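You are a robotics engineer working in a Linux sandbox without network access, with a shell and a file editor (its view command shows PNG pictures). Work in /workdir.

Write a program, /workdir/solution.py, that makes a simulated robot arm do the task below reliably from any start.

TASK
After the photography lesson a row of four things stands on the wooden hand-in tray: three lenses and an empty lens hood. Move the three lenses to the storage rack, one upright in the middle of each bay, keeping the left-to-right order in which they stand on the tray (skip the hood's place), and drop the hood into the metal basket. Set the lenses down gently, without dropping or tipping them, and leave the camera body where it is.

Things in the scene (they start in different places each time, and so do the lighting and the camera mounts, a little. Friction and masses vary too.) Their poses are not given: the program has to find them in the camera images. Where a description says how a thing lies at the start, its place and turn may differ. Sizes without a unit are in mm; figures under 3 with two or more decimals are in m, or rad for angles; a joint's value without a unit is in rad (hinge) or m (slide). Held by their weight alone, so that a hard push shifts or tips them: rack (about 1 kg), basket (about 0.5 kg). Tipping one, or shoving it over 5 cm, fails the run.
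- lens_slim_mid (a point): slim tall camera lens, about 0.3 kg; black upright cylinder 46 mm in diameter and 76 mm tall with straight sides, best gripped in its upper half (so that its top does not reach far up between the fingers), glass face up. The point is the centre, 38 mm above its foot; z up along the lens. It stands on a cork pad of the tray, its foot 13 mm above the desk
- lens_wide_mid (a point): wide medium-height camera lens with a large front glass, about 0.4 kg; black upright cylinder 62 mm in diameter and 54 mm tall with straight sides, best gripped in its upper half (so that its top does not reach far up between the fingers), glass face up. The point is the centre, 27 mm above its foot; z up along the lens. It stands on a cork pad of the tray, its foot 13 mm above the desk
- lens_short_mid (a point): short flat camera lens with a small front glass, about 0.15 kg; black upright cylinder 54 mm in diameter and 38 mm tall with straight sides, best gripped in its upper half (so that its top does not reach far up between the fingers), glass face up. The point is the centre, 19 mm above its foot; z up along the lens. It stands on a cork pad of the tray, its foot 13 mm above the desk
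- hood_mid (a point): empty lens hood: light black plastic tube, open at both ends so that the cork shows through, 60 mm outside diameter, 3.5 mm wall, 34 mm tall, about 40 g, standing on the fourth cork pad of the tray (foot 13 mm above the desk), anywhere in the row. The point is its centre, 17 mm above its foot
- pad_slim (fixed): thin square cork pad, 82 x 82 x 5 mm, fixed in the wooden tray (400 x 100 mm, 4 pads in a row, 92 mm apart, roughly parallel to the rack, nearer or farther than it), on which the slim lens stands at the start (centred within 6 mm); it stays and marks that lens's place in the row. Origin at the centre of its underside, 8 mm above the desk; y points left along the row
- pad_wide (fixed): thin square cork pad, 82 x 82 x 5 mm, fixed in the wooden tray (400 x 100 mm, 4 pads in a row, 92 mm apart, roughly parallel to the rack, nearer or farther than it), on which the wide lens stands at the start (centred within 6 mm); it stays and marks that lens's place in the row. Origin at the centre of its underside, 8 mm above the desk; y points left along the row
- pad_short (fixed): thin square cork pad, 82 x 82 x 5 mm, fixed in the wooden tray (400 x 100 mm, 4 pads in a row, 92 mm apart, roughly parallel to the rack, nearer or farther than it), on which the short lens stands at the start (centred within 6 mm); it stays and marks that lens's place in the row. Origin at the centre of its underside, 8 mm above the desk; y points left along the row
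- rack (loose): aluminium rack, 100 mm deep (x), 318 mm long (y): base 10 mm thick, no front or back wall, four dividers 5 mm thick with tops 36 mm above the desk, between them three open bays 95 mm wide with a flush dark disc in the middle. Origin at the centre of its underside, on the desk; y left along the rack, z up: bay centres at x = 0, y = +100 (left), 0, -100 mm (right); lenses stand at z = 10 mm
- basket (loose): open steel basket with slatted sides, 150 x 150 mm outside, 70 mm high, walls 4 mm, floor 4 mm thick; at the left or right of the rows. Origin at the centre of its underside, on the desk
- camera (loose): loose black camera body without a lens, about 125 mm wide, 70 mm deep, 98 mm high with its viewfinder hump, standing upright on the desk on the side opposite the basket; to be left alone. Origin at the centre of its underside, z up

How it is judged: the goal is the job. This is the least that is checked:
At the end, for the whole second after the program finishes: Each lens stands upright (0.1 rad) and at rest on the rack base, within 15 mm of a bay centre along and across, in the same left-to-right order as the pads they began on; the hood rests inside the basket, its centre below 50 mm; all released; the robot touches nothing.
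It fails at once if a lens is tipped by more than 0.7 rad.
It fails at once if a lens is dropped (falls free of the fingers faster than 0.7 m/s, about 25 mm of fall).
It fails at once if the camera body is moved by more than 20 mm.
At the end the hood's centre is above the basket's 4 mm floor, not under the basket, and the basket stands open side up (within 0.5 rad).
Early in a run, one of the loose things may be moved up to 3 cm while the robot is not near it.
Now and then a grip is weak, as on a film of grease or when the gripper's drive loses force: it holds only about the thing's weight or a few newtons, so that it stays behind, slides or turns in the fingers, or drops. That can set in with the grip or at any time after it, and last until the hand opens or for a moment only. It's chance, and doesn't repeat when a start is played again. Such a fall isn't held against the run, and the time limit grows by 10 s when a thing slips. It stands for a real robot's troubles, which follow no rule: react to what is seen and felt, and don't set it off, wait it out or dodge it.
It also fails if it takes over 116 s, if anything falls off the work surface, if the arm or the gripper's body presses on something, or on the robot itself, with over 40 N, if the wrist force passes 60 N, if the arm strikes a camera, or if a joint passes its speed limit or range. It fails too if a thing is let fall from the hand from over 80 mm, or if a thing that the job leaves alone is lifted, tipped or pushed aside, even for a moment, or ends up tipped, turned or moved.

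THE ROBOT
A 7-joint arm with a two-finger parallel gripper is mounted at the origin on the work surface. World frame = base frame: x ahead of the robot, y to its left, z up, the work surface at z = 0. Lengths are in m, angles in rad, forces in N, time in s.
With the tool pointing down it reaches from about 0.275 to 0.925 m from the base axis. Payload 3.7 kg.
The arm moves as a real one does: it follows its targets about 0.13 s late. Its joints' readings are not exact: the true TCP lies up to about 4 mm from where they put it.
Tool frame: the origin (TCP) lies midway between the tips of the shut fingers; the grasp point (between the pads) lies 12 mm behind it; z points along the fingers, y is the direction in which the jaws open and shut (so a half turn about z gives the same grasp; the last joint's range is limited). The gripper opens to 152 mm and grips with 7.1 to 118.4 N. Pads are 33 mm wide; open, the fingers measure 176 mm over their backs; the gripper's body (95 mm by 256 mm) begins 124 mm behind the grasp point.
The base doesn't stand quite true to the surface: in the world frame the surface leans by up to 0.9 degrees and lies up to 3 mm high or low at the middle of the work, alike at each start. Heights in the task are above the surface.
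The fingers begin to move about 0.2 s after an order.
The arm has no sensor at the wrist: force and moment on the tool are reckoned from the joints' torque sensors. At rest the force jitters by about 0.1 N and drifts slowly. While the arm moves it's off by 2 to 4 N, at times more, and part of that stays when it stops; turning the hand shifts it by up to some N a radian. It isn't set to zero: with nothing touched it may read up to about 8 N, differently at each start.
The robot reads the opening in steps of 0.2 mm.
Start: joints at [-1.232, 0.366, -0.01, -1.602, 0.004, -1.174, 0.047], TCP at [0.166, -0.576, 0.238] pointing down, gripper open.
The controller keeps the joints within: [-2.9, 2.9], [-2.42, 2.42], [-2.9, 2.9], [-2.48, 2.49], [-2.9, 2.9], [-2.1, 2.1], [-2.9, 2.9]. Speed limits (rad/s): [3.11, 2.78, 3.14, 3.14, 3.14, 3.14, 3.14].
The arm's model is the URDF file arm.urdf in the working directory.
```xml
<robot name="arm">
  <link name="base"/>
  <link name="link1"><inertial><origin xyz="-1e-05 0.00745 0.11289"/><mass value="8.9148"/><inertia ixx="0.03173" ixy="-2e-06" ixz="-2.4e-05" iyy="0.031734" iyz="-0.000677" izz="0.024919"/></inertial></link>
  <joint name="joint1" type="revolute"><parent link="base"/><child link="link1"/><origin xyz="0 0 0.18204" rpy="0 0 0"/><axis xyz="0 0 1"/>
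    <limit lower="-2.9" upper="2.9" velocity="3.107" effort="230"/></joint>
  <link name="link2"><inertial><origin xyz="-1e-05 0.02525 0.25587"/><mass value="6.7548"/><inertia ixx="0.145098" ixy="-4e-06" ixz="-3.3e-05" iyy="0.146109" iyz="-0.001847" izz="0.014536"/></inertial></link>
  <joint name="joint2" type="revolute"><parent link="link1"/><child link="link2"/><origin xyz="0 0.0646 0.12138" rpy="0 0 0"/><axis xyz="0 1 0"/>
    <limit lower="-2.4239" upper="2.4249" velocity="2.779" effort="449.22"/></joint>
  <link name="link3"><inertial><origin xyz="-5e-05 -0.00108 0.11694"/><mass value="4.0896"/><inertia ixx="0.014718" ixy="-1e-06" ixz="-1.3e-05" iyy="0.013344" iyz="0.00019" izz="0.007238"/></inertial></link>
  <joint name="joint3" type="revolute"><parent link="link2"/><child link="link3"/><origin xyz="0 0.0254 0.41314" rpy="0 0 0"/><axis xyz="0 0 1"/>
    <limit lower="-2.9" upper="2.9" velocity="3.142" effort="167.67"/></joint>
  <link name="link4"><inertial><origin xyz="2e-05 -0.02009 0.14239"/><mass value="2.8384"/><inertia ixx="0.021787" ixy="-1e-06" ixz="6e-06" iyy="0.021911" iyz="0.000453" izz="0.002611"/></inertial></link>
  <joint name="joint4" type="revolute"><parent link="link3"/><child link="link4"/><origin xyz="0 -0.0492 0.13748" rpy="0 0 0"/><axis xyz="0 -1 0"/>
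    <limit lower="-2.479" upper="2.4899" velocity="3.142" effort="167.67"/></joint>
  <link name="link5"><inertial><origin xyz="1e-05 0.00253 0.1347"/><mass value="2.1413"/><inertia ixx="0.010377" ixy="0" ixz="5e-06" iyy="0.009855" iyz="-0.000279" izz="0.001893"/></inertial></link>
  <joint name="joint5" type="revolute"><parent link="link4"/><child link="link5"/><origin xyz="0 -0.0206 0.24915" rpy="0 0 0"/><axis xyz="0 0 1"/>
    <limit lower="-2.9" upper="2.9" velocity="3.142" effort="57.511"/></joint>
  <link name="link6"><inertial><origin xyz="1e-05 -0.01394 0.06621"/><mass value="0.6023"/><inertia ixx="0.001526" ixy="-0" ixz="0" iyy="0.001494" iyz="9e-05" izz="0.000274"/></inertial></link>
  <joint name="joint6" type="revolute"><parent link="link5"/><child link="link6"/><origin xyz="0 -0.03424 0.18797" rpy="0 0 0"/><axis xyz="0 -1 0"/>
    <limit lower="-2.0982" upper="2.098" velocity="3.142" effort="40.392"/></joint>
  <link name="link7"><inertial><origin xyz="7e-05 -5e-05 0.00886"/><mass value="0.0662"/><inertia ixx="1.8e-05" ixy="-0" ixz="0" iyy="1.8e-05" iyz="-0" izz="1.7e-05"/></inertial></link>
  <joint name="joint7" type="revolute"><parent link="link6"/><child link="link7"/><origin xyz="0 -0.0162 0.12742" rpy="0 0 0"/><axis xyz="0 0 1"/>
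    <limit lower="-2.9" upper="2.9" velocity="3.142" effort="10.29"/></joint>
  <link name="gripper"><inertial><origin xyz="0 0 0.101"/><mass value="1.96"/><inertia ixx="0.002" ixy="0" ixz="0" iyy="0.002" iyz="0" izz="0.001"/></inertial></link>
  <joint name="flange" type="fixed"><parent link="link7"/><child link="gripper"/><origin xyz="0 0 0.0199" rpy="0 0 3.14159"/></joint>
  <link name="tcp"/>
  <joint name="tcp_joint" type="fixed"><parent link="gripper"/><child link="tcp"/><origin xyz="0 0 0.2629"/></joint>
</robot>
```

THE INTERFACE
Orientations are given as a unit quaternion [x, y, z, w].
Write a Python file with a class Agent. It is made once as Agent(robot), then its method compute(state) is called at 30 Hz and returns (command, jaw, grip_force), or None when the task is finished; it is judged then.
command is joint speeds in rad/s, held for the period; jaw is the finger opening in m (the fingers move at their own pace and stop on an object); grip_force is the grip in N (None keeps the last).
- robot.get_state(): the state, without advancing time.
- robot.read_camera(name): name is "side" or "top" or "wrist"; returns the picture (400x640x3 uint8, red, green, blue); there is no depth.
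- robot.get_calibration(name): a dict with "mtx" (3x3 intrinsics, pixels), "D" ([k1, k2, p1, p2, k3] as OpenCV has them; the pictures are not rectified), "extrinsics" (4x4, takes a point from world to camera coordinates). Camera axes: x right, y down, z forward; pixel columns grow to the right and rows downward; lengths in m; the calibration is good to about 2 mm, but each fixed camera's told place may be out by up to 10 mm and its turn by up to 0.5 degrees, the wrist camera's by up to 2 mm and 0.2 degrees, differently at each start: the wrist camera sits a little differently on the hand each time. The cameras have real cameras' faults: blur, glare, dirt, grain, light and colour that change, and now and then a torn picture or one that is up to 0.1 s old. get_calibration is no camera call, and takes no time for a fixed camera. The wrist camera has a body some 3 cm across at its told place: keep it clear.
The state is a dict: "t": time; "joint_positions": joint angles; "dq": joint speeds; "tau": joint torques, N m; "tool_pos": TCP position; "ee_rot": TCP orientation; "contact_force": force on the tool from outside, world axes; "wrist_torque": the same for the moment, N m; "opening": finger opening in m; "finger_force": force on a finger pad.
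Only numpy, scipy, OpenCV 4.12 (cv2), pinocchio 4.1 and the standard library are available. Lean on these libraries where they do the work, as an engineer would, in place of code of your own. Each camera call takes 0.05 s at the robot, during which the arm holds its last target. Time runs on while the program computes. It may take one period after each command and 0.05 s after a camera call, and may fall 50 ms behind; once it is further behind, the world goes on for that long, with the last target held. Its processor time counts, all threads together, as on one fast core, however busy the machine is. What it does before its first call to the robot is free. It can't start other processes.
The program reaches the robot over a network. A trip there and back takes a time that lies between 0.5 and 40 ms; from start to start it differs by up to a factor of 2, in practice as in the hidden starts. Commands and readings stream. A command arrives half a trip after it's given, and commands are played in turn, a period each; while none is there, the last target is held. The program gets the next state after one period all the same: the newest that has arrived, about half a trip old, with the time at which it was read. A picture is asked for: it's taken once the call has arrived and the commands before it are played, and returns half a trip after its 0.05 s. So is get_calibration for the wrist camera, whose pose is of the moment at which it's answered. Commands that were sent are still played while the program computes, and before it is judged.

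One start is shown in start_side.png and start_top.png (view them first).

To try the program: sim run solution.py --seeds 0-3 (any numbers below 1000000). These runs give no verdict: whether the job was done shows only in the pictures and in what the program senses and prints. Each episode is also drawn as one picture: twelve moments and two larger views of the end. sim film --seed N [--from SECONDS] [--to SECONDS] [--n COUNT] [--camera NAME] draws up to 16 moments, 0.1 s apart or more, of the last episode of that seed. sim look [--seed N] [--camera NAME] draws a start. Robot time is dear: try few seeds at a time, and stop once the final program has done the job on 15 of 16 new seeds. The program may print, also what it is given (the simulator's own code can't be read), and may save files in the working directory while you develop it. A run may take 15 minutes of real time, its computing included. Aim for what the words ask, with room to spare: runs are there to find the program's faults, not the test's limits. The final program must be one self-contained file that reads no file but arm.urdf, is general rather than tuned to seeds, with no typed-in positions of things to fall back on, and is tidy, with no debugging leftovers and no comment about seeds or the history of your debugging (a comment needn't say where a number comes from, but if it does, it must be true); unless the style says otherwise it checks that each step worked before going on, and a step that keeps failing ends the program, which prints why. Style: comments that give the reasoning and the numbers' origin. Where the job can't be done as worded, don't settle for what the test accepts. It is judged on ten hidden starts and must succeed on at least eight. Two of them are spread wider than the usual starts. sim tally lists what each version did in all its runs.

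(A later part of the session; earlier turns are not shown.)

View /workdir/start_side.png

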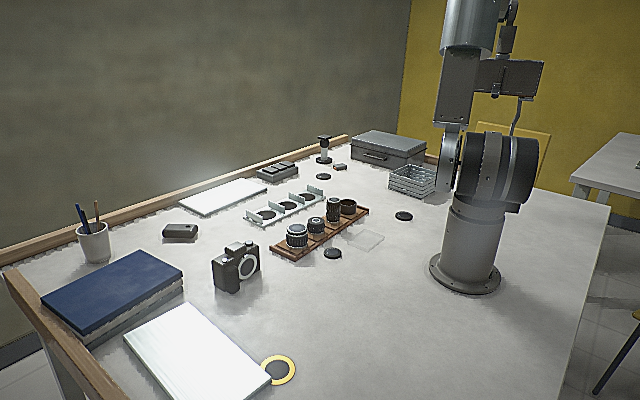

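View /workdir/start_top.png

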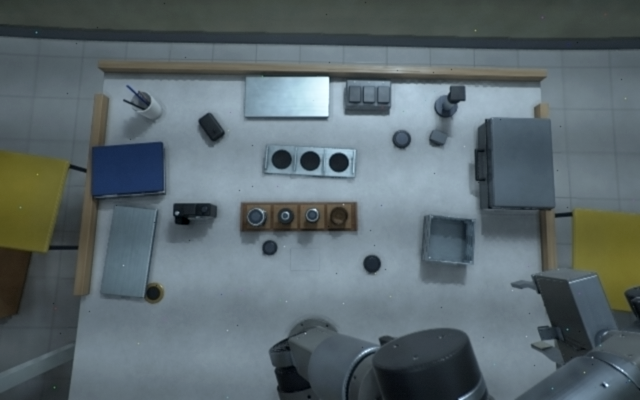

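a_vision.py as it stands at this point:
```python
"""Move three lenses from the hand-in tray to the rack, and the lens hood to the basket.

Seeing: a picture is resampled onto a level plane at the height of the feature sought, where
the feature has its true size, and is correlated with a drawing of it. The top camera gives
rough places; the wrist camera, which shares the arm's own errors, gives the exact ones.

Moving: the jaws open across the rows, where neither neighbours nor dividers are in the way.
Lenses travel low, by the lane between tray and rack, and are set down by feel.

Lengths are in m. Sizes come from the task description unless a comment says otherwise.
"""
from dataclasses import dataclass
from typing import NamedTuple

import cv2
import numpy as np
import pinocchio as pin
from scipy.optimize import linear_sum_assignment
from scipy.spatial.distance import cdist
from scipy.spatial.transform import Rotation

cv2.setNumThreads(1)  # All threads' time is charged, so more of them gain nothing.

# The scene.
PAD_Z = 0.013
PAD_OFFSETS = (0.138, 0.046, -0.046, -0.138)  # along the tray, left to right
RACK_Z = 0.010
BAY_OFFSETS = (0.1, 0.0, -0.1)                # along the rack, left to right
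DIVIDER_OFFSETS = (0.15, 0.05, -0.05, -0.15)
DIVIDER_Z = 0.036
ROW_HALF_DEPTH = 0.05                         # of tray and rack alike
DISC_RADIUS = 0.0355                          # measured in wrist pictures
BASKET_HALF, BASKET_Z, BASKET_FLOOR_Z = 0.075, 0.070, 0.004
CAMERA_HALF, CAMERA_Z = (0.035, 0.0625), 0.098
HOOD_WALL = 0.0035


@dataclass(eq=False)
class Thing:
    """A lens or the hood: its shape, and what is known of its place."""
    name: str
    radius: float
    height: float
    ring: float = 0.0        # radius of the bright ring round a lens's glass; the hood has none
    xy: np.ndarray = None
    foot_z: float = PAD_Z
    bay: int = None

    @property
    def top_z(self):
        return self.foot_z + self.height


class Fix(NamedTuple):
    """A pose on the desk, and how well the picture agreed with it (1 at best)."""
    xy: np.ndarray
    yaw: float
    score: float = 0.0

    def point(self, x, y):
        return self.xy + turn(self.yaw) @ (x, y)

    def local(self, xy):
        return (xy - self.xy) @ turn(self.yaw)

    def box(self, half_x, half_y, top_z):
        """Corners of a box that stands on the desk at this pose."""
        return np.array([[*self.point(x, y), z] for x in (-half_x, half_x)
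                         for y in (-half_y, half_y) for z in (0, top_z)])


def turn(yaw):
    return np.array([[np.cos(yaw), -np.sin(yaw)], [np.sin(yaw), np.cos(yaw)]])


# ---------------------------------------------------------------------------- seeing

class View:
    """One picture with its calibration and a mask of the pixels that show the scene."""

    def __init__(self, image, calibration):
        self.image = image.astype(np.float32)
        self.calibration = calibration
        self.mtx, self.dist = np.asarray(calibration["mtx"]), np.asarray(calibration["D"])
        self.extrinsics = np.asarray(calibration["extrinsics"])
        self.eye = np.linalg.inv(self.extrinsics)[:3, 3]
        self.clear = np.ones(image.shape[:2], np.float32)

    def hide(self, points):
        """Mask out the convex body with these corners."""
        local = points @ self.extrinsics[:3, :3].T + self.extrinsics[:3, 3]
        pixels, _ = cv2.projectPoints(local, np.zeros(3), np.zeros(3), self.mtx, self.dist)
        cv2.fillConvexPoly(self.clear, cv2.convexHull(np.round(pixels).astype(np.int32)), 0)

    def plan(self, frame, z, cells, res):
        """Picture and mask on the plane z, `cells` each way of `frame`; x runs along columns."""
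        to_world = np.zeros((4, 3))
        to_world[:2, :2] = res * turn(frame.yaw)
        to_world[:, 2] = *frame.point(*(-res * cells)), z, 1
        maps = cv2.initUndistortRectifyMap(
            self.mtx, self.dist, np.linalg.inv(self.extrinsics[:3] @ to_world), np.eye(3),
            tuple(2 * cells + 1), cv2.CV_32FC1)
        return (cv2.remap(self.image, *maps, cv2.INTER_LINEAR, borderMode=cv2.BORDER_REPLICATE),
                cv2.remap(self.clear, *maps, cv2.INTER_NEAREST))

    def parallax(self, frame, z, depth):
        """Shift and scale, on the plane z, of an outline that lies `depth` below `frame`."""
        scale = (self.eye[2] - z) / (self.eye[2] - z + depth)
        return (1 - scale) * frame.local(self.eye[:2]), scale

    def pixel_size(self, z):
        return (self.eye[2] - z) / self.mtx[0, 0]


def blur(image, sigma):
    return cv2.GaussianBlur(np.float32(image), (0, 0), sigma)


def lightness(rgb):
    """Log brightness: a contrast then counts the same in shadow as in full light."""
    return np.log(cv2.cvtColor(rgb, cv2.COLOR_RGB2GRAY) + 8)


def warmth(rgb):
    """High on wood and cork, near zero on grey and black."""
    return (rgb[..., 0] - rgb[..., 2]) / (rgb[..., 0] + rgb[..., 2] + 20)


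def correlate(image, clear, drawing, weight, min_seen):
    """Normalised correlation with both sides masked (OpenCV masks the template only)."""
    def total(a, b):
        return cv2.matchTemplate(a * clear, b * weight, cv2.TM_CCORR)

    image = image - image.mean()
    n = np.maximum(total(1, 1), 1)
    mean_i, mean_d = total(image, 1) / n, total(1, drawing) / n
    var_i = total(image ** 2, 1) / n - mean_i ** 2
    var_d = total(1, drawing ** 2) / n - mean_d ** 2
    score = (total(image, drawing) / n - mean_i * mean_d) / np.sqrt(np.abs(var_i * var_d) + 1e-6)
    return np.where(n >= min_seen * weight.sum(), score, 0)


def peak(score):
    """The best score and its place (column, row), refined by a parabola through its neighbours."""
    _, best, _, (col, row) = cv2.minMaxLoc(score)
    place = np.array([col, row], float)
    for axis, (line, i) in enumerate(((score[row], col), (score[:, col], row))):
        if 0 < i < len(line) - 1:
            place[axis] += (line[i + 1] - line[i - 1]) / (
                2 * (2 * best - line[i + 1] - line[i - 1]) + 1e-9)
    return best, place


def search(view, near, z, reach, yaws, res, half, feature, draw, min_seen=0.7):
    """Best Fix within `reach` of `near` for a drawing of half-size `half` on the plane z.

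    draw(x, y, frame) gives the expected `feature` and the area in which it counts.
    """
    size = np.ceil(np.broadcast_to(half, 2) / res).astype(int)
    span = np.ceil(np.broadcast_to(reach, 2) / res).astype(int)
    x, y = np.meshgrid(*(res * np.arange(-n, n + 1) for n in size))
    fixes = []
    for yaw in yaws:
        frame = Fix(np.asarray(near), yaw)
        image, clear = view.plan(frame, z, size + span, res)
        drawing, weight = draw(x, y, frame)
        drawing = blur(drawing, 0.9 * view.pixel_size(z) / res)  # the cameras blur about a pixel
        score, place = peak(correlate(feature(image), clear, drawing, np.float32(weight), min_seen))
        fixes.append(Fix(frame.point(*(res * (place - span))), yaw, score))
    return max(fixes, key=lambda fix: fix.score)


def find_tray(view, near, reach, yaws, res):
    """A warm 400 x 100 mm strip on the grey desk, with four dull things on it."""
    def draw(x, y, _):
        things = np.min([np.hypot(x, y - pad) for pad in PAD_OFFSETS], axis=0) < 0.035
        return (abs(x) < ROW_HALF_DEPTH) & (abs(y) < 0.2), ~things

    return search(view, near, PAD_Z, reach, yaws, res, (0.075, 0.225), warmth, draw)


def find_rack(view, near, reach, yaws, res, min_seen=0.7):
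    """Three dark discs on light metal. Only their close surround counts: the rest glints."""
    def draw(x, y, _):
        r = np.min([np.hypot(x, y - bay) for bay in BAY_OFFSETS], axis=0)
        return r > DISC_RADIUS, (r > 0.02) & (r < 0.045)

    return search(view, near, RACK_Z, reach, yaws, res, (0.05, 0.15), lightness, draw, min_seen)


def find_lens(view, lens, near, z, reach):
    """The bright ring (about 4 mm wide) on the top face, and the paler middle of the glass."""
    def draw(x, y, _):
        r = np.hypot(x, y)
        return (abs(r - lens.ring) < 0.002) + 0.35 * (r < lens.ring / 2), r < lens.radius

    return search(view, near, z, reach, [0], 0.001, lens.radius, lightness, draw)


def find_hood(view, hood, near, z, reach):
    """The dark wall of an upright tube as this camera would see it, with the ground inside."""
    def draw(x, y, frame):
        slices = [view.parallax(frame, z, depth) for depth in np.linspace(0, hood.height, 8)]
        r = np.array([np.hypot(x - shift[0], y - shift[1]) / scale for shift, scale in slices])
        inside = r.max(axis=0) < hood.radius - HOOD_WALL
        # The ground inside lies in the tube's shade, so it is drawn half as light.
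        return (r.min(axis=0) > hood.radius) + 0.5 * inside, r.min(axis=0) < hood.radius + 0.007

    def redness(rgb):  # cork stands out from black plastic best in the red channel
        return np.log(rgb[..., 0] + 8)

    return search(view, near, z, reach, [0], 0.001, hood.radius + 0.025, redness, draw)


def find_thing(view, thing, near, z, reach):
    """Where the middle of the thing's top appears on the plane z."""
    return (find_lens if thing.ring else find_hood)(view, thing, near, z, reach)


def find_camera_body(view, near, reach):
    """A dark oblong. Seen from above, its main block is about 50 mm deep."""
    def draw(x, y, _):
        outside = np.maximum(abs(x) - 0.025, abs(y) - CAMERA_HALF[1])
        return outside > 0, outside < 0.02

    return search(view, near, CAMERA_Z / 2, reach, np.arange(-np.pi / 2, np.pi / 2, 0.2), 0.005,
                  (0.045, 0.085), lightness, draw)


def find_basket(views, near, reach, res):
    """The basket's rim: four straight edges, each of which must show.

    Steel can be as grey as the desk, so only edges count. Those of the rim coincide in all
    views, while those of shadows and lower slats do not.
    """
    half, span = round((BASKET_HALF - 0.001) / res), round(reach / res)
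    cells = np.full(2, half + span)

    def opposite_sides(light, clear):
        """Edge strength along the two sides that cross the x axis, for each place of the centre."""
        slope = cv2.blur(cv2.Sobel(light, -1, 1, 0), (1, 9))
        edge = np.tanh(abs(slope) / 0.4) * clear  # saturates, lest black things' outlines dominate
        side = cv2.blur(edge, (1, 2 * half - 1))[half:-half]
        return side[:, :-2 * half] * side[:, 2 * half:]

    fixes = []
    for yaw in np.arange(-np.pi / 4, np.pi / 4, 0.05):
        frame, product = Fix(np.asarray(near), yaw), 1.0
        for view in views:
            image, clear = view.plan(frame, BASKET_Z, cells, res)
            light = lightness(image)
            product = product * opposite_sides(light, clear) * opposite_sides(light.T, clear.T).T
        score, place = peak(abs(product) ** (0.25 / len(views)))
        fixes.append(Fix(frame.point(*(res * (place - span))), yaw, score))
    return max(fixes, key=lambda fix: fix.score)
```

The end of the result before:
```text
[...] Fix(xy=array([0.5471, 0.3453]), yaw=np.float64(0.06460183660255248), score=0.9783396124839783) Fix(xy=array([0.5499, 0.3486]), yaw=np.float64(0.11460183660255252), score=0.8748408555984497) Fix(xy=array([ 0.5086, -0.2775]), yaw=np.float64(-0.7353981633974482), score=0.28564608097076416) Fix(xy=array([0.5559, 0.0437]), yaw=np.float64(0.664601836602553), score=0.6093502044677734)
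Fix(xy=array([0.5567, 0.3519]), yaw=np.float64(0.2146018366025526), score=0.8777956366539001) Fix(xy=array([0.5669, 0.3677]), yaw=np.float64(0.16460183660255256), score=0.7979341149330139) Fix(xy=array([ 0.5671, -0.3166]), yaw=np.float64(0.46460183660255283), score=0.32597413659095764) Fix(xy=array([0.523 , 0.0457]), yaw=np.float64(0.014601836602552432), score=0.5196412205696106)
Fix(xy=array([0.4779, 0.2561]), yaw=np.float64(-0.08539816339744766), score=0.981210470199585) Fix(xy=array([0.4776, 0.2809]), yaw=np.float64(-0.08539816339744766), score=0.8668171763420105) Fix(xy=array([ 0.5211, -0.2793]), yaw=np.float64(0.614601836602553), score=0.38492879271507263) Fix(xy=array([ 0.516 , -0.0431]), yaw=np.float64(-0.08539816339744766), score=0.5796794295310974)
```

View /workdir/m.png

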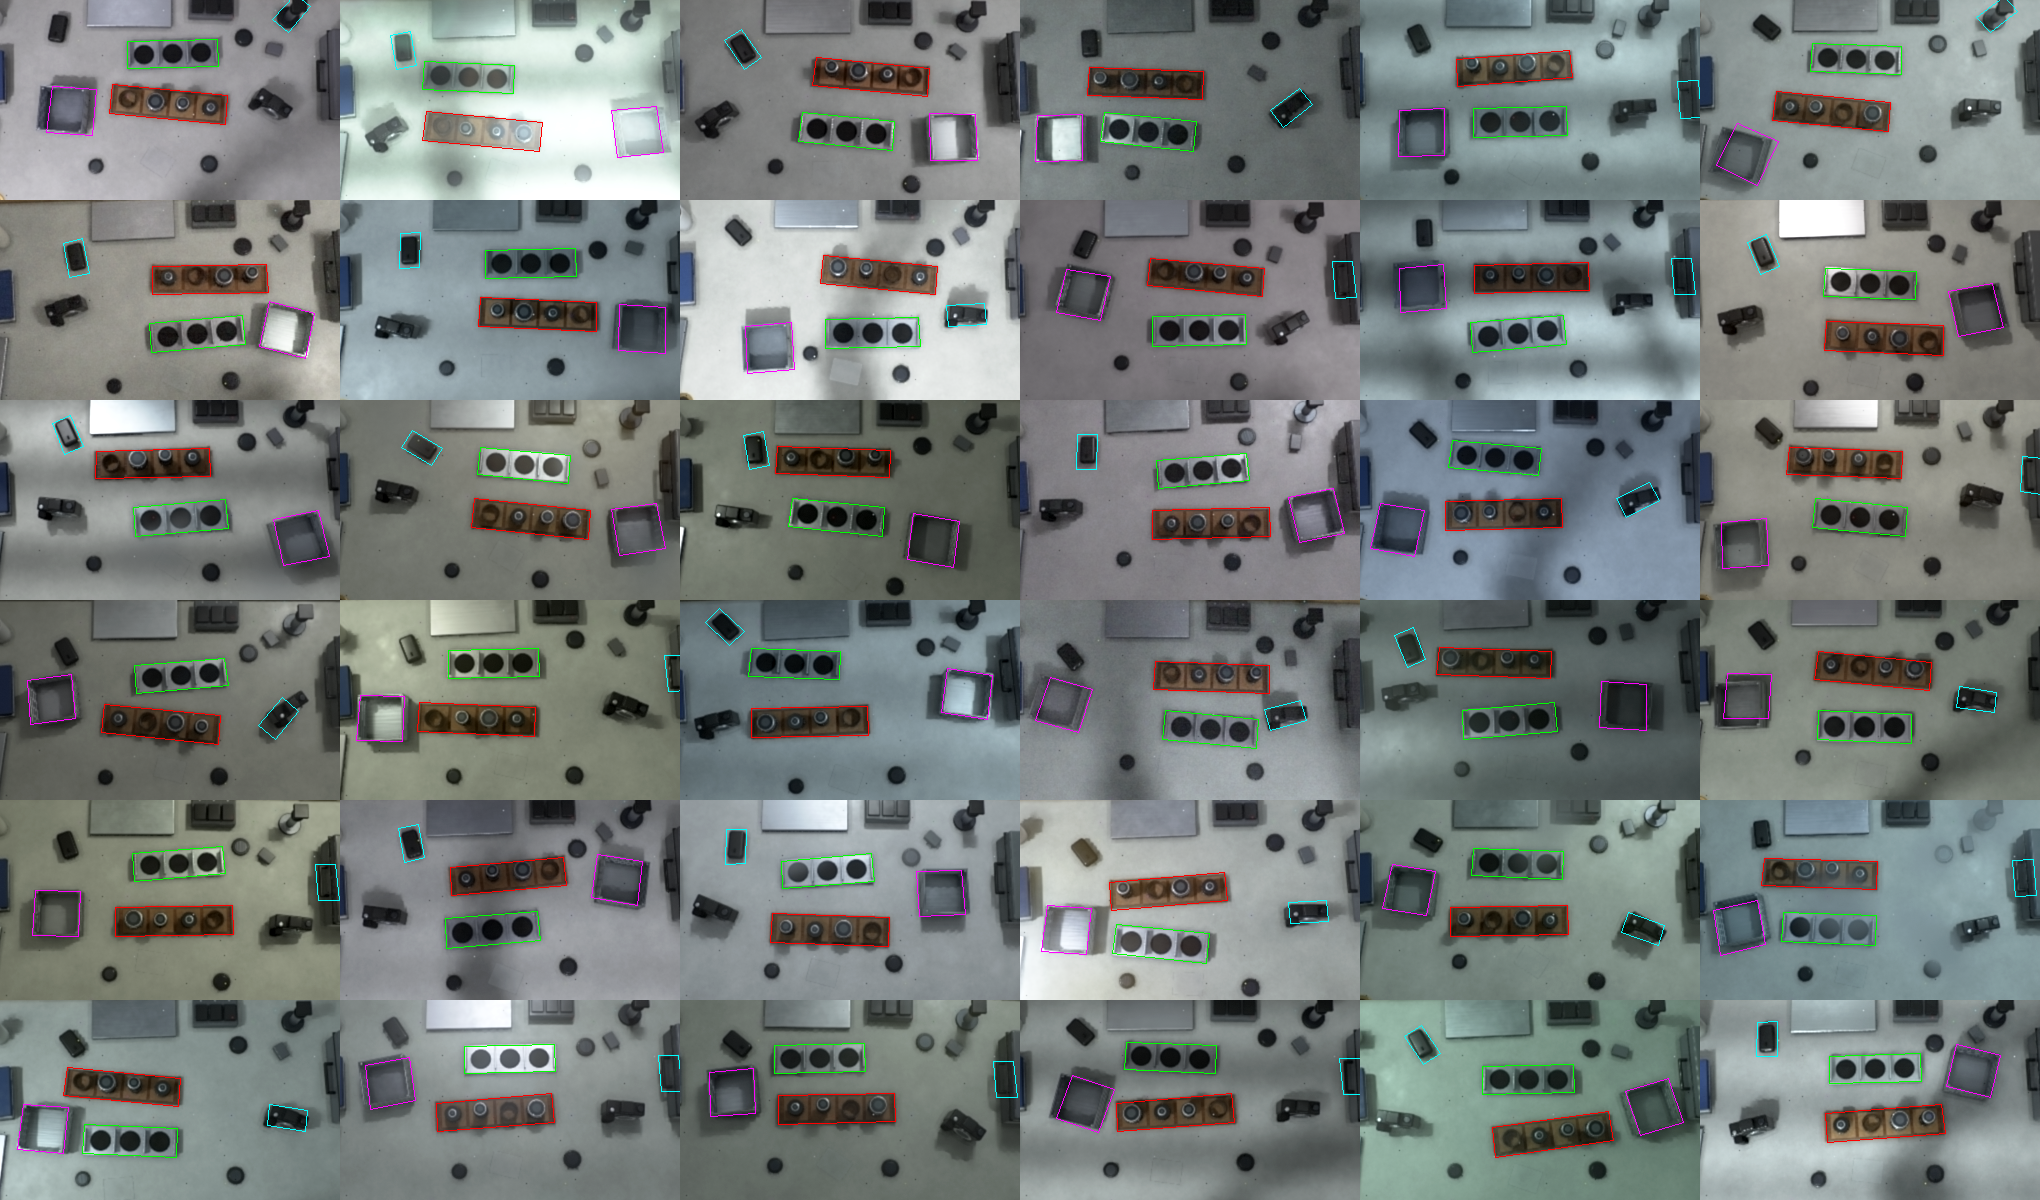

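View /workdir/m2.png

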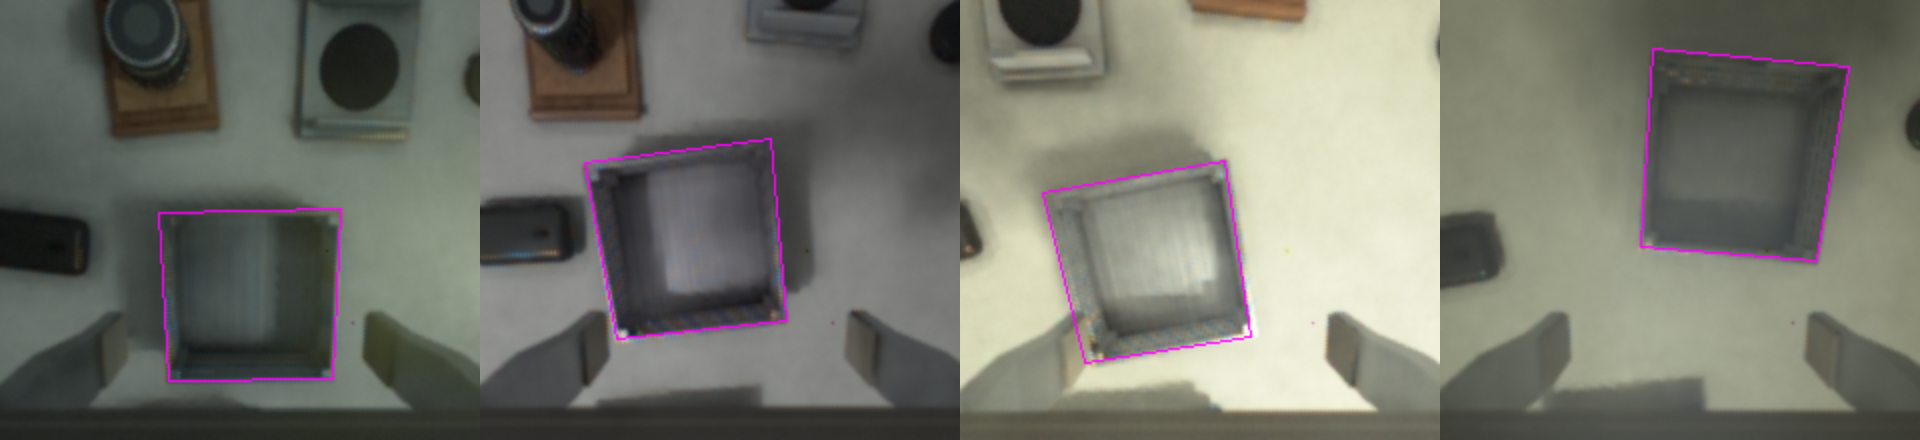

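```bash
cd /workdir; cat > b_ctl.py <<'E'


def triangulate(sightings):
    """The point nearest to all lines of sight, each given as (eye, a point on the line)."""
    rays = [(point - eye) / np.linalg.norm(point - eye) for eye, point in sightings]
    across = [np.eye(3) - np.outer(ray, ray) for ray in rays]
    return np.linalg.solve(sum(across), sum(a @ eye for a, (eye, _) in zip(across, sightings)))


# ---------------------------------------------------------------------------- moving

PERIOD = 1 / 30
JAW_OPEN = 0.152
FINGER_THICKNESS, FINGER_HALF_WIDTH = 0.012, 0.0165
TOOL_DOWN = np.array([[0.0, -1, 0], [-1, 0, 0], [0, 0, -1]])  # at yaw 0 the jaws open along x
BUMP_FORCE = 22.0   # N; twice what free motion reads at worst, well under the 60 N limit
TOUCH_FORCE = 7.0   # N; above the 2 to 4 N by which the reading is off in motion


class StepFailed(Exception):
    """A step did not work; the text says what was seen or felt."""


class Arm:
    """Motions of the downward hand. Each is a generator of joint speeds, one per period."""

    def __init__(self, robot):
        self.model = pin.buildModelFromUrdf("arm.urdf")
        self.data = self.model.createData()
        self.tcp = self.model.getFrameId("tcp")
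        self.robot = robot
        self.state = robot.get_state()
        self.q = np.array(self.state["joint_positions"], float)  # the target, which leads the arm
        self.jaw, self.grip_force = JAW_OPEN, None
        self.held_width = None
        eye = np.linalg.inv(robot.get_calibration("wrist")["extrinsics"])[:3, 3]
        self.eye_offset = (TOOL_DOWN @ self.rotation.T @ (eye - self.pos))[:2]

    @property
    def pos(self):
        return np.array(self.state["tool_pos"])

    @property
    def rotation(self):
        return Rotation.from_quat(self.state["ee_rot"]).as_matrix()

    @property
    def force(self):
        return np.array(self.state["contact_force"])

    def pose_at(self, q):
        pin.framesForwardKinematics(self.model, self.data, q)
        return self.data.oMf[self.tcp].copy()

    def step(self, pos, rotation):
        """Joint speeds that bring the target to this pose in one period."""
        q = self.q.copy()
        for _ in range(3):
            pose = self.pose_at(q)
            error = np.r_[pos - pose.translation, pin.log3(rotation @ pose.rotation.T)]
            jac = pin.computeFrameJacobian(self.model, self.data, q, self.tcp,
                                           pin.LOCAL_WORLD_ALIGNED)
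            jac[:, 2] = 0  # the spare joint stays put, which keeps the elbow up
            q += jac.T @ np.linalg.solve(jac @ jac.T + 1e-5 * np.eye(6), error)
        q = np.clip(q, self.model.lowerPositionLimit + 0.05, self.model.upperPositionLimit - 0.05)
        speeds = (q - self.q) / PERIOD
        speeds /= max(1, np.max(abs(speeds) / (0.7 * self.model.velocityLimit)))
        self.q = self.q + speeds * PERIOD
        return speeds

    def check_hold(self):
        if self.held_width and self.state["opening"] < self.held_width - 0.004:
            raise StepFailed("it slipped out of the fingers")

    def wait(self, seconds, until=lambda: False):
        for _ in range(round(seconds / PERIOD)):
            yield np.zeros(7)
            if until():
                break

    def move(self, xy=None, z=None, yaw=None, speed=0.45, accel=1.2):
        """A straight minimum-jerk move, given up at a bump or a lost grip."""
        start = self.pose_at(self.q)
        goal = np.r_[start.translation[:2] if xy is None else xy,
                     start.translation[2] if z is None else z]
        shift, spin = goal - start.translation, np.zeros(3)
        if yaw is not None:
            spin = pin.log3(pin.rpy.rpyToMatrix(0, 0, yaw) @ TOOL_DOWN @ start.rotation.T)
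        length = max(np.linalg.norm(shift), 0.25 * np.linalg.norm(spin))  # a radian counts 0.25 m
        # The profile's peak speed is 1.875 L/T and its peak acceleration 5.77 L/T^2.
        seconds = max(1.875 * length / speed, np.sqrt(5.77 * length / accel))
        free = self.force
        for u in np.linspace(0, 1, int(seconds / PERIOD) + 2)[1:]:
            s = u ** 3 * (10 - 15 * u + 6 * u * u)
            yield self.step(start.translation + s * shift, pin.exp3(s * spin) @ start.rotation)
            self.check_hold()
            if np.linalg.norm(self.force - free) > BUMP_FORCE and (self.force - free) @ shift < 0:
                yield from self.ease_off()
                raise StepFailed("the hand bumped into something")

    def ease_off(self):
        """Pull the target back to where the arm is, so that it presses no further."""
        pos, rotation = self.pos, self.pose_at(self.q).rotation
        for _ in range(4):
            yield self.step(pos, rotation)

    def settle(self, tolerance=0.005):
        """Wait out the lag, then the joints' friction, which holds the arm some mm short."""
        goal = self.pose_at(self.q).translation
        yield from self.wait(0.25)
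        yield from self.wait(0.8, lambda: np.linalg.norm(self.pos - goal) < tolerance)

    def set_jaw(self, opening, force=None):
        """Order an opening and wait until the fingers are there or have stopped on something."""
        self.jaw, self.grip_force = opening, force
        closing = opening < self.state["opening"]
        yield from self.wait(0.3)  # the fingers start 0.2 s late
        yield from self.wait(2.5, lambda: abs(self.state["opening"] - opening) < 0.002
                             or closing and self.state["finger_force"] > 1.0)

    def lower_until_touch(self, lowest_z):
        """Creep down until something pushes back. At 10 mm/s the lag adds under 2 mm."""
        pose, free = self.pose_at(self.q), self.force[2]
        for z in np.arange(pose.translation[2], lowest_z, -0.010 * PERIOD):
            yield self.step(np.r_[pose.translation[:2], z], pose.rotation)
            self.check_hold()
            if self.force[2] - free > TOUCH_FORCE:
                yield self.step(np.r_[pose.translation[:2], z + 0.002], pose.rotation)
                return True
        return False

    def look(self, camera="wrist"):
        """A View from the median of three pictures, which outvotes a torn or a stale one."""
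        a, b, c = (self.robot.read_camera(camera) for _ in range(3))
        view = View(np.clip(c, np.minimum(a, b), np.maximum(a, b)),
                    self.robot.get_calibration(camera))
        if camera == "wrist":
            self.state = self.robot.get_state()
            view.clear[243:] = 0  # in wrist pictures the gripper's body fills these rows
            inner = self.state["opening"] / 2
            for side in (1, -1):
                finger = [(x, side * y, z) for x in (-0.022, 0.022) for z in (0.002, -0.13)
                          for y in (inner - 0.001, inner + FINGER_THICKNESS + 0.003)]
                view.hide(self.pos + np.array(finger) @ self.rotation.T)
        return view


# ---------------------------------------------------------------------------- the job

TRAVEL_Z = 0.135    # fingertips clear the camera body, the tallest thing near the rows, by 37 mm
SURVEY_Z = 0.21     # from here the wrist camera sees a whole row
CLEARANCE = 0.012   # under a carried thing: the desk's lean and the arm's errors, 4 mm each, and spare
LENS_GRIP, HOOD_GRIP = 40.0, 20.0  # N; ten times the heaviest lens's weight, half that on plastic
BAY_TOLERANCE = 0.008              # about half of what is allowed, leaving the rest for sight errors
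TRIES = 4
# Scores below which a thing counts as not seen, set between those of true and false matches.
ROW_SEEN, LENS_SEEN, HOOD_SEEN, BASKET_SEEN = 0.55, 0.62, 0.45, 0.6


def around(yaw, spread, step):
    return yaw + np.arange(-spread, spread + step / 2, step)


def posts(frame, xs, ys, radius, top_z):
    """An obstacle as a grid of upright cylinders: rows of x, y, radius and height."""
    return [(*frame.point(x, y), radius, top_z) for x in xs for y in ys]


class Agent:
    def __init__(self, robot):
        self.arm = Arm(robot)
        # The rings' radii were measured in wrist pictures.
        self.lenses = [Thing("slim lens", 0.023, 0.076, ring=0.0186),
                       Thing("wide lens", 0.031, 0.054, ring=0.0268),
                       Thing("short lens", 0.027, 0.038, ring=0.0115)]
        self.hood = Thing("hood", 0.030, 0.034)
        self.things = self.lenses + [self.hood]
        self.tray = self.rack = self.basket = None
        self.clutter = []
        self.desk_z = 0.0
        self.steps = self.job()

    def compute(self, state):
        self.arm.state = state
        speeds = next(self.steps, None)
        return None if speeds is None else (speeds, self.arm.jaw, self.arm.grip_force)

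    def job(self):
        try:
            yield from self.attempt("finding tray, rack and basket", self.survey_desk)
            yield from self.attempt("telling the things on the tray apart", self.survey_tray)
            yield from self.attempt("measuring the rack", self.survey_rack)
            for lens in self.lenses:
                yield from self.attempt(f"racking the {lens.name}", self.rack_lens, lens)
            yield from self.attempt("putting the hood in the basket", self.bin_hood)
            print("Done: the lenses were seen in their bays and the hood in the basket.")
        except StepFailed as failure:
            print(f"Stopped: {failure}")

    def attempt(self, what, step, *args):
        """Run a step until it works. Each try starts with an empty hand and a fresh look."""
        for _ in range(TRIES):
            try:
                return (yield from step(*args))
            except StepFailed as failure:
                print(f"{self.arm.state['t']:.1f} s, {what}: {failure}")
                yield from self.let_go()
        raise StepFailed(f"{what} failed {TRIES} times")

    def look_at(self, xy, z, yaw):
        """A View with the wrist camera right above xy, where errors of height shift nothing."""
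        yield from self.arm.move(xy - turn(yaw) @ self.arm.eye_offset, z, yaw)
        yield from self.arm.settle()
        return self.arm.look()

    def survey_desk(self):
        """Rough places from the top camera, sought over the arm's reach (0.3 to 0.9 m ahead)."""
        yield from self.arm.wait(0.1)
        view, yaws = self.arm.look("top"), around(0, 0.6, 0.04)
        self.tray = find_tray(view, (0.6, 0), 0.3, yaws, 0.005)
        self.rack = find_rack(view, (0.6, 0), 0.3, yaws, 0.005)
        if min(self.tray.score, self.rack.score) < ROW_SEEN:
            raise StepFailed("the top camera does not show both tray and rack")
        view.hide(self.tray.box(ROW_HALF_DEPTH, 0.2, DIVIDER_Z))
        view.hide(self.rack.box(ROW_HALF_DEPTH, 0.159, DIVIDER_Z))
        # Basket and camera body stand beside the rows: between their ends and the end of the reach.
        sides = [((self.tray.xy[0] + self.rack.xy[0]) / 2, y) for y in (0.38, -0.38)]
        baskets = [find_basket([view], side, 0.24, 0.004) for side in sides]
        side = np.argmax([basket.score for basket in baskets])
        self.basket = baskets[side]
        if self.basket.score < BASKET_SEEN:
            raise StepFailed("the top camera shows no basket")
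        # Other black things look much like the camera body, so keep off the three likeliest.
        for _ in range(3):
            body = find_camera_body(view, sides[1 - side], 0.18)
            view.hide(body.box(*CAMERA_HALF, CAMERA_Z))
            self.clutter.append(body)

    def survey_tray(self):
        """Which thing stands on which pad, and so which lens goes to which bay."""
        view = yield from self.look_at(self.tray.xy, SURVEY_Z, self.tray.yaw)
        tray = find_tray(view, self.tray.xy, 0.03, around(self.tray.yaw, 0.06, 0.015), 0.002)
        # A thing may be 6 mm off its pad's centre and have been moved by another 30 mm.
        fixes = [[find_thing(view, thing, tray.point(0, pad), thing.top_z, 0.04)
                  for pad in PAD_OFFSETS] for thing in self.things]
        _, pads = linear_sum_assignment([[-fix.score for fix in row] for row in fixes])
        for thing, row, pad in zip(self.things, fixes, pads):
            if thing.ring and row[pad].score < LENS_SEEN:
                raise StepFailed(f"the {thing.name} is not to be seen")
            thing.xy = row[pad].xy
        self.tray = tray
        for bay, lens in enumerate(sorted(self.lenses, key=lambda lens: -tray.local(lens.xy)[1])):
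            lens.bay = bay

    def survey_rack(self):
        """Measure the rack and the lenses that stand in it."""
        view = yield from self.look_at(self.rack.xy, SURVEY_Z - 0.04, self.rack.yaw)
        for lens in self.lenses:
            if self.on_rack(lens):
                fix = find_lens(view, lens, lens.xy, lens.top_z, 0.04)
                if fix.score < LENS_SEEN:
                    raise StepFailed(f"the {lens.name} is not to be seen upright in the rack")
                lens.xy = fix.xy
                view.hide(lens.outline())
        rack = find_rack(view, self.rack.xy, 0.05, around(self.rack.yaw, 0.09, 0.015), 0.0015, 0.25)
        if rack.score < ROW_SEEN:
            raise StepFailed("the rack is not to be seen")
        self.rack = rack

    def on_rack(self, lens):
        return abs(self.rack.local(lens.xy)[0]) < ROW_HALF_DEPTH

    def bay_centre(self, lens):
        return self.rack.point(0, BAY_OFFSETS[lens.bay])

    def locate(self, thing, yaw):
        """Measure a thing's place and height from two views, ending with the hand above it."""
        seen = LENS_SEEN if thing.ring else HOOD_SEEN
        self.arm.jaw = JAW_OPEN
        first = yield from self.look_at(thing.xy, TRAVEL_Z, yaw)
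        for other in self.things:
            if other is not thing:
                first.hide(other.outline())
        fix = find_thing(first, thing, thing.xy, thing.top_z, 0.045)
        if fix.score < seen:
            fix = find_thing(first, thing, thing.xy, thing.top_z, 0.15)
        if fix.score < seen:
            raise StepFailed("it is not to be seen standing upright")
        self.arm.jaw = 2 * thing.radius + 0.03
        yield from self.arm.move(fix.xy, thing.top_z + 0.055)
        yield from self.arm.settle()
        second = self.arm.look()
        again = find_thing(second, thing, fix.xy, thing.top_z, 0.01)
        top = triangulate([(first.eye, np.r_[fix.xy, thing.top_z]),
                           (second.eye, np.r_[again.xy, thing.top_z])])
        if again.score < seen or abs(top[2] - thing.top_z) > 0.022:
            raise StepFailed("two views of it do not agree")
        thing.xy, thing.foot_z = top[:2], top[2] - thing.height

    def grasp(self, thing):
        """Close the fingers on a thing; returns a View of it in the hand."""
        yield from self.arm.move(thing.xy, thing.foot_z + thing.tip_height, speed=0.15)
        yield from self.arm.settle(0.0015)
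        yield from self.arm.set_jaw(0.0, LENS_GRIP if thing.ring else HOOD_GRIP)
        yield from self.arm.wait(0.2)
        width = self.arm.state["opening"]
        if abs(width - 2 * thing.radius) > 0.004:
            raise StepFailed(f"the fingers closed to {1000 * width:.0f} mm, not to its diameter")
        self.arm.held_width = width
        return self.arm.look()

    def obstacles(self, carried):
        """What a carried thing must clear, with heights above the desk."""
        across = np.linspace(-ROW_HALF_DEPTH, ROW_HALF_DEPTH, 11)
        found = [(*thing.xy, thing.radius, thing.top_z - self.desk_z)
                 for thing in self.things if thing is not carried]
        found += posts(self.rack, across, DIVIDER_OFFSETS, 0.0025, DIVIDER_Z)
        found += posts(self.tray, across, (-0.196, 0.196), 0.004, TRAY_RIM_Z)
        # These are known only from the top camera and may have been moved since: 40 mm spare.
        inner = np.linspace(-BASKET_HALF, BASKET_HALF, 7)
        found += posts(self.basket, inner, inner, 0.04, BASKET_Z)
        for body in self.clutter:
            found += posts(body, [0], (-0.04, 0, 0.04), CAMERA_HALF[0] + 0.04, CAMERA_Z)
        return np.array(found)

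    def carry_height(self, thing, route):
        """The lowest TCP height at which a thing and the fingers clear everything on a route."""
        obstacles = self.obstacles(thing)
        path = np.vstack([np.linspace(a, b, 40) for a, b in zip([thing.xy] + route, route)])
        finger = turn(self.rack.yaw) @ (thing.radius, 0)
        parts = [(path, thing.radius, thing.tip_height),
                 (np.vstack([path + finger, path - finger]), FINGER_HALF_WIDTH, 0)]
        height = PAD_Z + thing.tip_height
        for centres, radius, below_tcp in parts:
            gaps = cdist(obstacles[:, :2], centres).min(axis=1) - obstacles[:, 2] - radius
            height = np.max(obstacles[gaps < 0.008, 3] + below_tcp, initial=height)
        return self.desk_z + height + CLEARANCE

    def lane_point(self, row, other_row, xy):
        """The point of the lane between tray and rack straight out from xy in `row`."""
        facing = other_row.point(0, other_row.local(xy)[1])
        return row.point(row.local(facing)[0] / 2, row.local(xy)[1])

    def check_seat(self, lens, gripped):
        """See that the lens sits in the hand as it did when gripped; returns the new View."""
        view = self.arm.look()
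        # With the old calibration, a lens that has not moved in the hand appears at its old place.
        before, now = (find_lens(View(v.image, gripped.calibration), lens, lens.xy, lens.top_z, 0.015)
                       for v in (gripped, view))
        # The camera looks at the hand 19 degrees aslant, so a slide of 4 mm shows as 1.4 mm.
        if np.linalg.norm(now.xy - before.xy) > 0.0014:
            raise StepFailed("it slid in the fingers")
        return view

    def rack_lens(self, lens):
        arm = self.arm
        fresh = lens.foot_z == PAD_Z
        yield from self.locate(lens, (self.rack if self.on_rack(lens) else self.tray).yaw)
        if fresh:
            self.desk_z = lens.foot_z - PAD_Z
        entry = self.lane_point(self.rack, self.tray, self.bay_centre(lens))
        routes = [[]] if self.on_rack(lens) else [
            [entry], [self.lane_point(self.tray, self.rack, lens.xy), entry]]
        heights = [self.carry_height(lens, route + [self.bay_centre(lens)]) for route in routes]
        gripped = yield from self.grasp(lens)
        # The jaws centre the lens across the row; along it, it stays where it stood.
        off_centre = (0, Fix(arm.pos[:2], self.tray.yaw).local(lens.xy)[1])
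        hang = arm.pos[2] - lens.foot_z
        try:
            yield from arm.move(z=arm.pos[2] + CLEARANCE, **GENTLY)
            yield from arm.settle()
            self.check_seat(lens, gripped)
            yield from arm.move(z=min(heights), **GENTLY)
            for xy in routes[np.argmin(heights)]:
                yield from arm.move(xy, yaw=self.rack.yaw, **GENTLY)
            yield from arm.settle()
            view = self.check_seat(lens, gripped)
            view.hide(replace(lens, xy=arm.pos[:2], foot_z=arm.pos[2] - hang).outline())
            for other in self.lenses:
                view.hide(other.outline())
            rack = find_rack(view, self.rack.xy, 0.035, [self.rack.yaw], 0.0015, 0.15)
            if rack.score > 0.75 and np.linalg.norm(rack.xy - self.rack.xy) > 0.005:
                self.rack = rack
                yield from arm.move(self.lane_point(rack, self.tray, self.bay_centre(lens)), **GENTLY)
            yield from arm.move(self.bay_centre(lens) - turn(self.rack.yaw) @ off_centre, **GENTLY)
            landing = self.desk_z + RACK_Z + hang
            yield from arm.move(z=landing + 0.008, **GENTLY)
            yield from arm.settle(0.003)
            if not (yield from arm.lower_until_touch(landing - 0.01)):
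                raise StepFailed("its foot was not felt to meet the rack")
        finally:
            lens.xy, lens.foot_z = arm.pos[:2], self.desk_z + RACK_Z
        lens.foot_z = arm.pos[2] - hang
        yield from self.let_go()
        yield from self.survey_rack()
        miss = np.linalg.norm(lens.xy - self.bay_centre(lens))
        if miss > BAY_TOLERANCE:
            raise StepFailed(f"it stands {1000 * miss:.0f} mm off the middle of its bay")

    def let_go(self):
        """Open the fingers a little and rise straight up, clear of everything."""
        arm = self.arm
        width, arm.held_width = arm.held_width or arm.state["opening"], None
        if arm.jaw == 0:
            yield from arm.set_jaw(width + 0.02)
        yield from arm.move(z=max(TRAVEL_Z, arm.pos[2]))
        arm.jaw = JAW_OPEN

    def bin_hood(self):
        arm, hood = self.arm, self.hood
        views = []
        for aside in (0.03, -0.03):
            views.append((yield from self.look_at(self.basket.xy + (aside, 0), SURVEY_Z - 0.04, 0)))
        basket = find_basket(views, self.basket.xy, 0.07, 0.002)
        if basket.score < BASKET_SEEN:
            raise StepFailed("the basket is not to be seen")
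        self.basket = basket
        yield from self.locate(hood, self.tray.yaw)
        height = self.carry_height(hood, [basket.xy])
        yield from self.grasp(hood)
        try:
            yield from arm.move(z=height + 0.005)
            yield from arm.move(basket.xy, yaw=0)
            landing = self.desk_z + BASKET_FLOOR_Z + hood.tip_height
            yield from arm.move(z=landing + CLEARANCE, speed=0.15)
            yield from arm.settle()
        finally:
            hood.xy, hood.foot_z = arm.pos[:2], self.desk_z + BASKET_FLOOR_Z
        yield from self.let_go()
        view = yield from self.look_at(basket.xy, TRAVEL_Z, 0)
        if find_hood(view, hood, basket.xy, hood.top_z, 0.045).score < HOOD_SEEN:
            raise StepFailed("it is not to be seen in the basket")
E
python3 - <<'E'
s=open('/workdir/a_vision.py').read()
s=s.replace("import dataclass","import dataclass, replace")
s=s.replace("RACK_Z = 0.010","TRAY_RIM_Z = 0.025                            # the rims at its ends, a generous guess from pictures\nRACK_Z = 0.010")
s=s.replace('''        return self.foot_z + self.height
''','''        return self.foot_z + self.height

    @property
    def tip_height(self):
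        """Of the fingertips above its foot, with the grasp point amid its upper half."""
        return 0.75 * self.height - 0.012

    def outline(self):
        """Points round its top and its foot, with 2 mm to spare for blur."""
        return np.array([[*self.xy + turn(angle) @ (self.radius + 0.002, 0), z]
                         for angle in np.linspace(0, 2 * np.pi, 24)
                         for z in (self.foot_z, self.top_z)])
''')
c=open('/workdir/b_ctl.py').read().replace("TRIES = 4","GENTLY = dict(speed=0.2, accel=0.7)\nTRIES = 4")
open('/workdir/solution.py','w').write(s+c)
E
rm a_vision.py b_ctl.py; sed -i 's/a_vision/solution/' v3.py
cat > dbg_tail.py <<'E'

# ---- development logging only
import pickle
np.set_printoptions(precision=4,suppress=True,linewidth=200)
_L=dict(views=[],log=[],ev=[]);_A=[None]
def _ev(*a): _L['ev'].append((_A[0].arm.state['t'],len(_L['views'])-1,' '.join(str(x) for x in a)))
def _wrap(n):
    f=globals()[n]
    def g(*a,**k):
        r=f(*a,**k); _ev(n,a[1].name if len(a)>1 and isinstance(a[1],Thing) else '',*( (r.xy,round(r.yaw,3),round(r.score,2)) if isinstance(r,Fix) else (r,))); return r
    globals()[n]=g
for _n in [n for n in list(globals()) if n.startswith('find_') and n!='find_thing']+['triangulate']: _wrap(_n)
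_look=Arm.look
def _lk(s,*a,**k):
    v=_look(s,*a,**k);_L['views'].append((s.state['t'],v.image.astype(np.uint8),v.calibration,v.clear.astype(np.uint8),s.state));return v
Arm.look=_lk
def _wg(C,n):
    f=getattr(C,n)
    def g(s,*a,**k):
        _ev('>',n,*[x.name for x in a if isinstance(x,Thing)]);r=yield from f(s,*a,**k);_ev('<',n,_A[0].arm.pos,_A[0].arm.state['opening'],r if isinstance(r,bool) else '');return r
    setattr(C,n,g)
_wg(Arm,'lower_until_touch');_wg(Agent,'grasp');_wg(Agent,'let_go')
_B=Agent
class Agent(_B):
    def __init__(s,r):
        super().__init__(r);_A[0]=s;s.id='%07d'%int(abs(r.get_calibration('top')['extrinsics'][0,3])*1e8%1e7);print('id',s.id)
    def compute(s,st):
        try: r=super().compute(st)
        except Exception:
            import traceback;traceback.print_exc();print(traceback.format_exc());r=None
        _L['log'].append((st,s.arm.pose_at(s.arm.q).translation.copy(),s.arm.jaw))
        if r is None or len(_L['log'])%60==0:
            k=getattr(s,'k',dict(views=0,log=0,ev=0))
            pickle.dump({n:_L[n][k[n]:] for n in k},open(f'd/r_{s.id}.pkl','ab' if hasattr(s,'k') else 'wb'));s.k={n:len(_L[n]) for n in k}
        if r is None and s.lenses[0].bay is not None: print('miss mm',[(l.name,l.bay,(1000*(s.rack.local(l.xy)-(0,BAY_OFFSETS[l.bay]))).round(1)) for l in s.lenses])
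        return r
E
cat > rd.py <<'E'
import pickle,sys,numpy as np
np.set_printoptions(precision=4,suppress=True,linewidth=200)
def load(i):
    L=dict(views=[],log=[],ev=[]);f=open(f'd/r_{i}.pkl','rb')
    while True:
        try: d=pickle.load(f)
        except Exception: return L
        for k in L: L[k]+=d[k]
if __name__=='__main__':
    L=load(sys.argv[1])
    if len(sys.argv)==2:
        for e in L['ev']: print('%.2f v%d %s'%e)
    else:
        for st,p,j in L['log'][::int(sys.argv[4]) if len(sys.argv)>4 else 1]:
            if float(sys.argv[2])<=st['t']<=float(sys.argv[3]): print('%.2f'%st['t'],st['tool_pos'],(1000*(st['tool_pos']-p)).round(1),st['contact_force'].round(1),st['wrist_torque'].round(2),st['opening'],round(st['finger_force'],1),round(j,3))
E
cat solution.py dbg_tail.py > dev.py; time sim run dev.py --seeds 0-1
```

```text
seed 0: ran (58.25 s, 0.78 s of it while the program computed)
  peaks (forces smoothed over 0.04 s; joint_speed as a share of its limit): {'wrist_N': 16.57, 'joint_speed': 0.42}
  printed:
    id 2617305
    Done: the lenses were seen in their bays and the hood in the basket.
    miss mm [('slim lens', 0, array([ 0.7, -0.3])), ('wide lens', 2, array([ 1.4, -1.3])), ('short lens', 1, array([1.2, 0.3]))]
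seed 1: ran (71.18 s, 0.8 s of it while the program computed)
  peaks (forces smoothed over 0.04 s; joint_speed as a share of its limit): {'wrist_N': 43.05, 'joint_speed': 0.36}
  printed:
    id 0145552
    56.1 s, putting the hood in the basket: it is not to be seen in the basket
    60.2 s, putting the hood in the basket: two views of it do not agree
    64.8 s, putting the hood in the basket: two views of it do not agree
    69.4 s, putting the hood in the basket: two views of it do not agree
    Stopped: putting the hood in the basket failed 4 times
    miss mm [('slim lens', 1, array([ 1.3, -0.4])), ('wide lens', 0, array([2.5, 0.4])), ('short lens', 2, array([ 1.5, -0.4]))]
seed 0 drawn, picture: /workdir/pics/film_7_0.png
seed 1 drawn, picture: /workdir/pics/film_7_1.png
2 run

real	1m18.971s
user	0m0.032s
sys	0m0.003s
```

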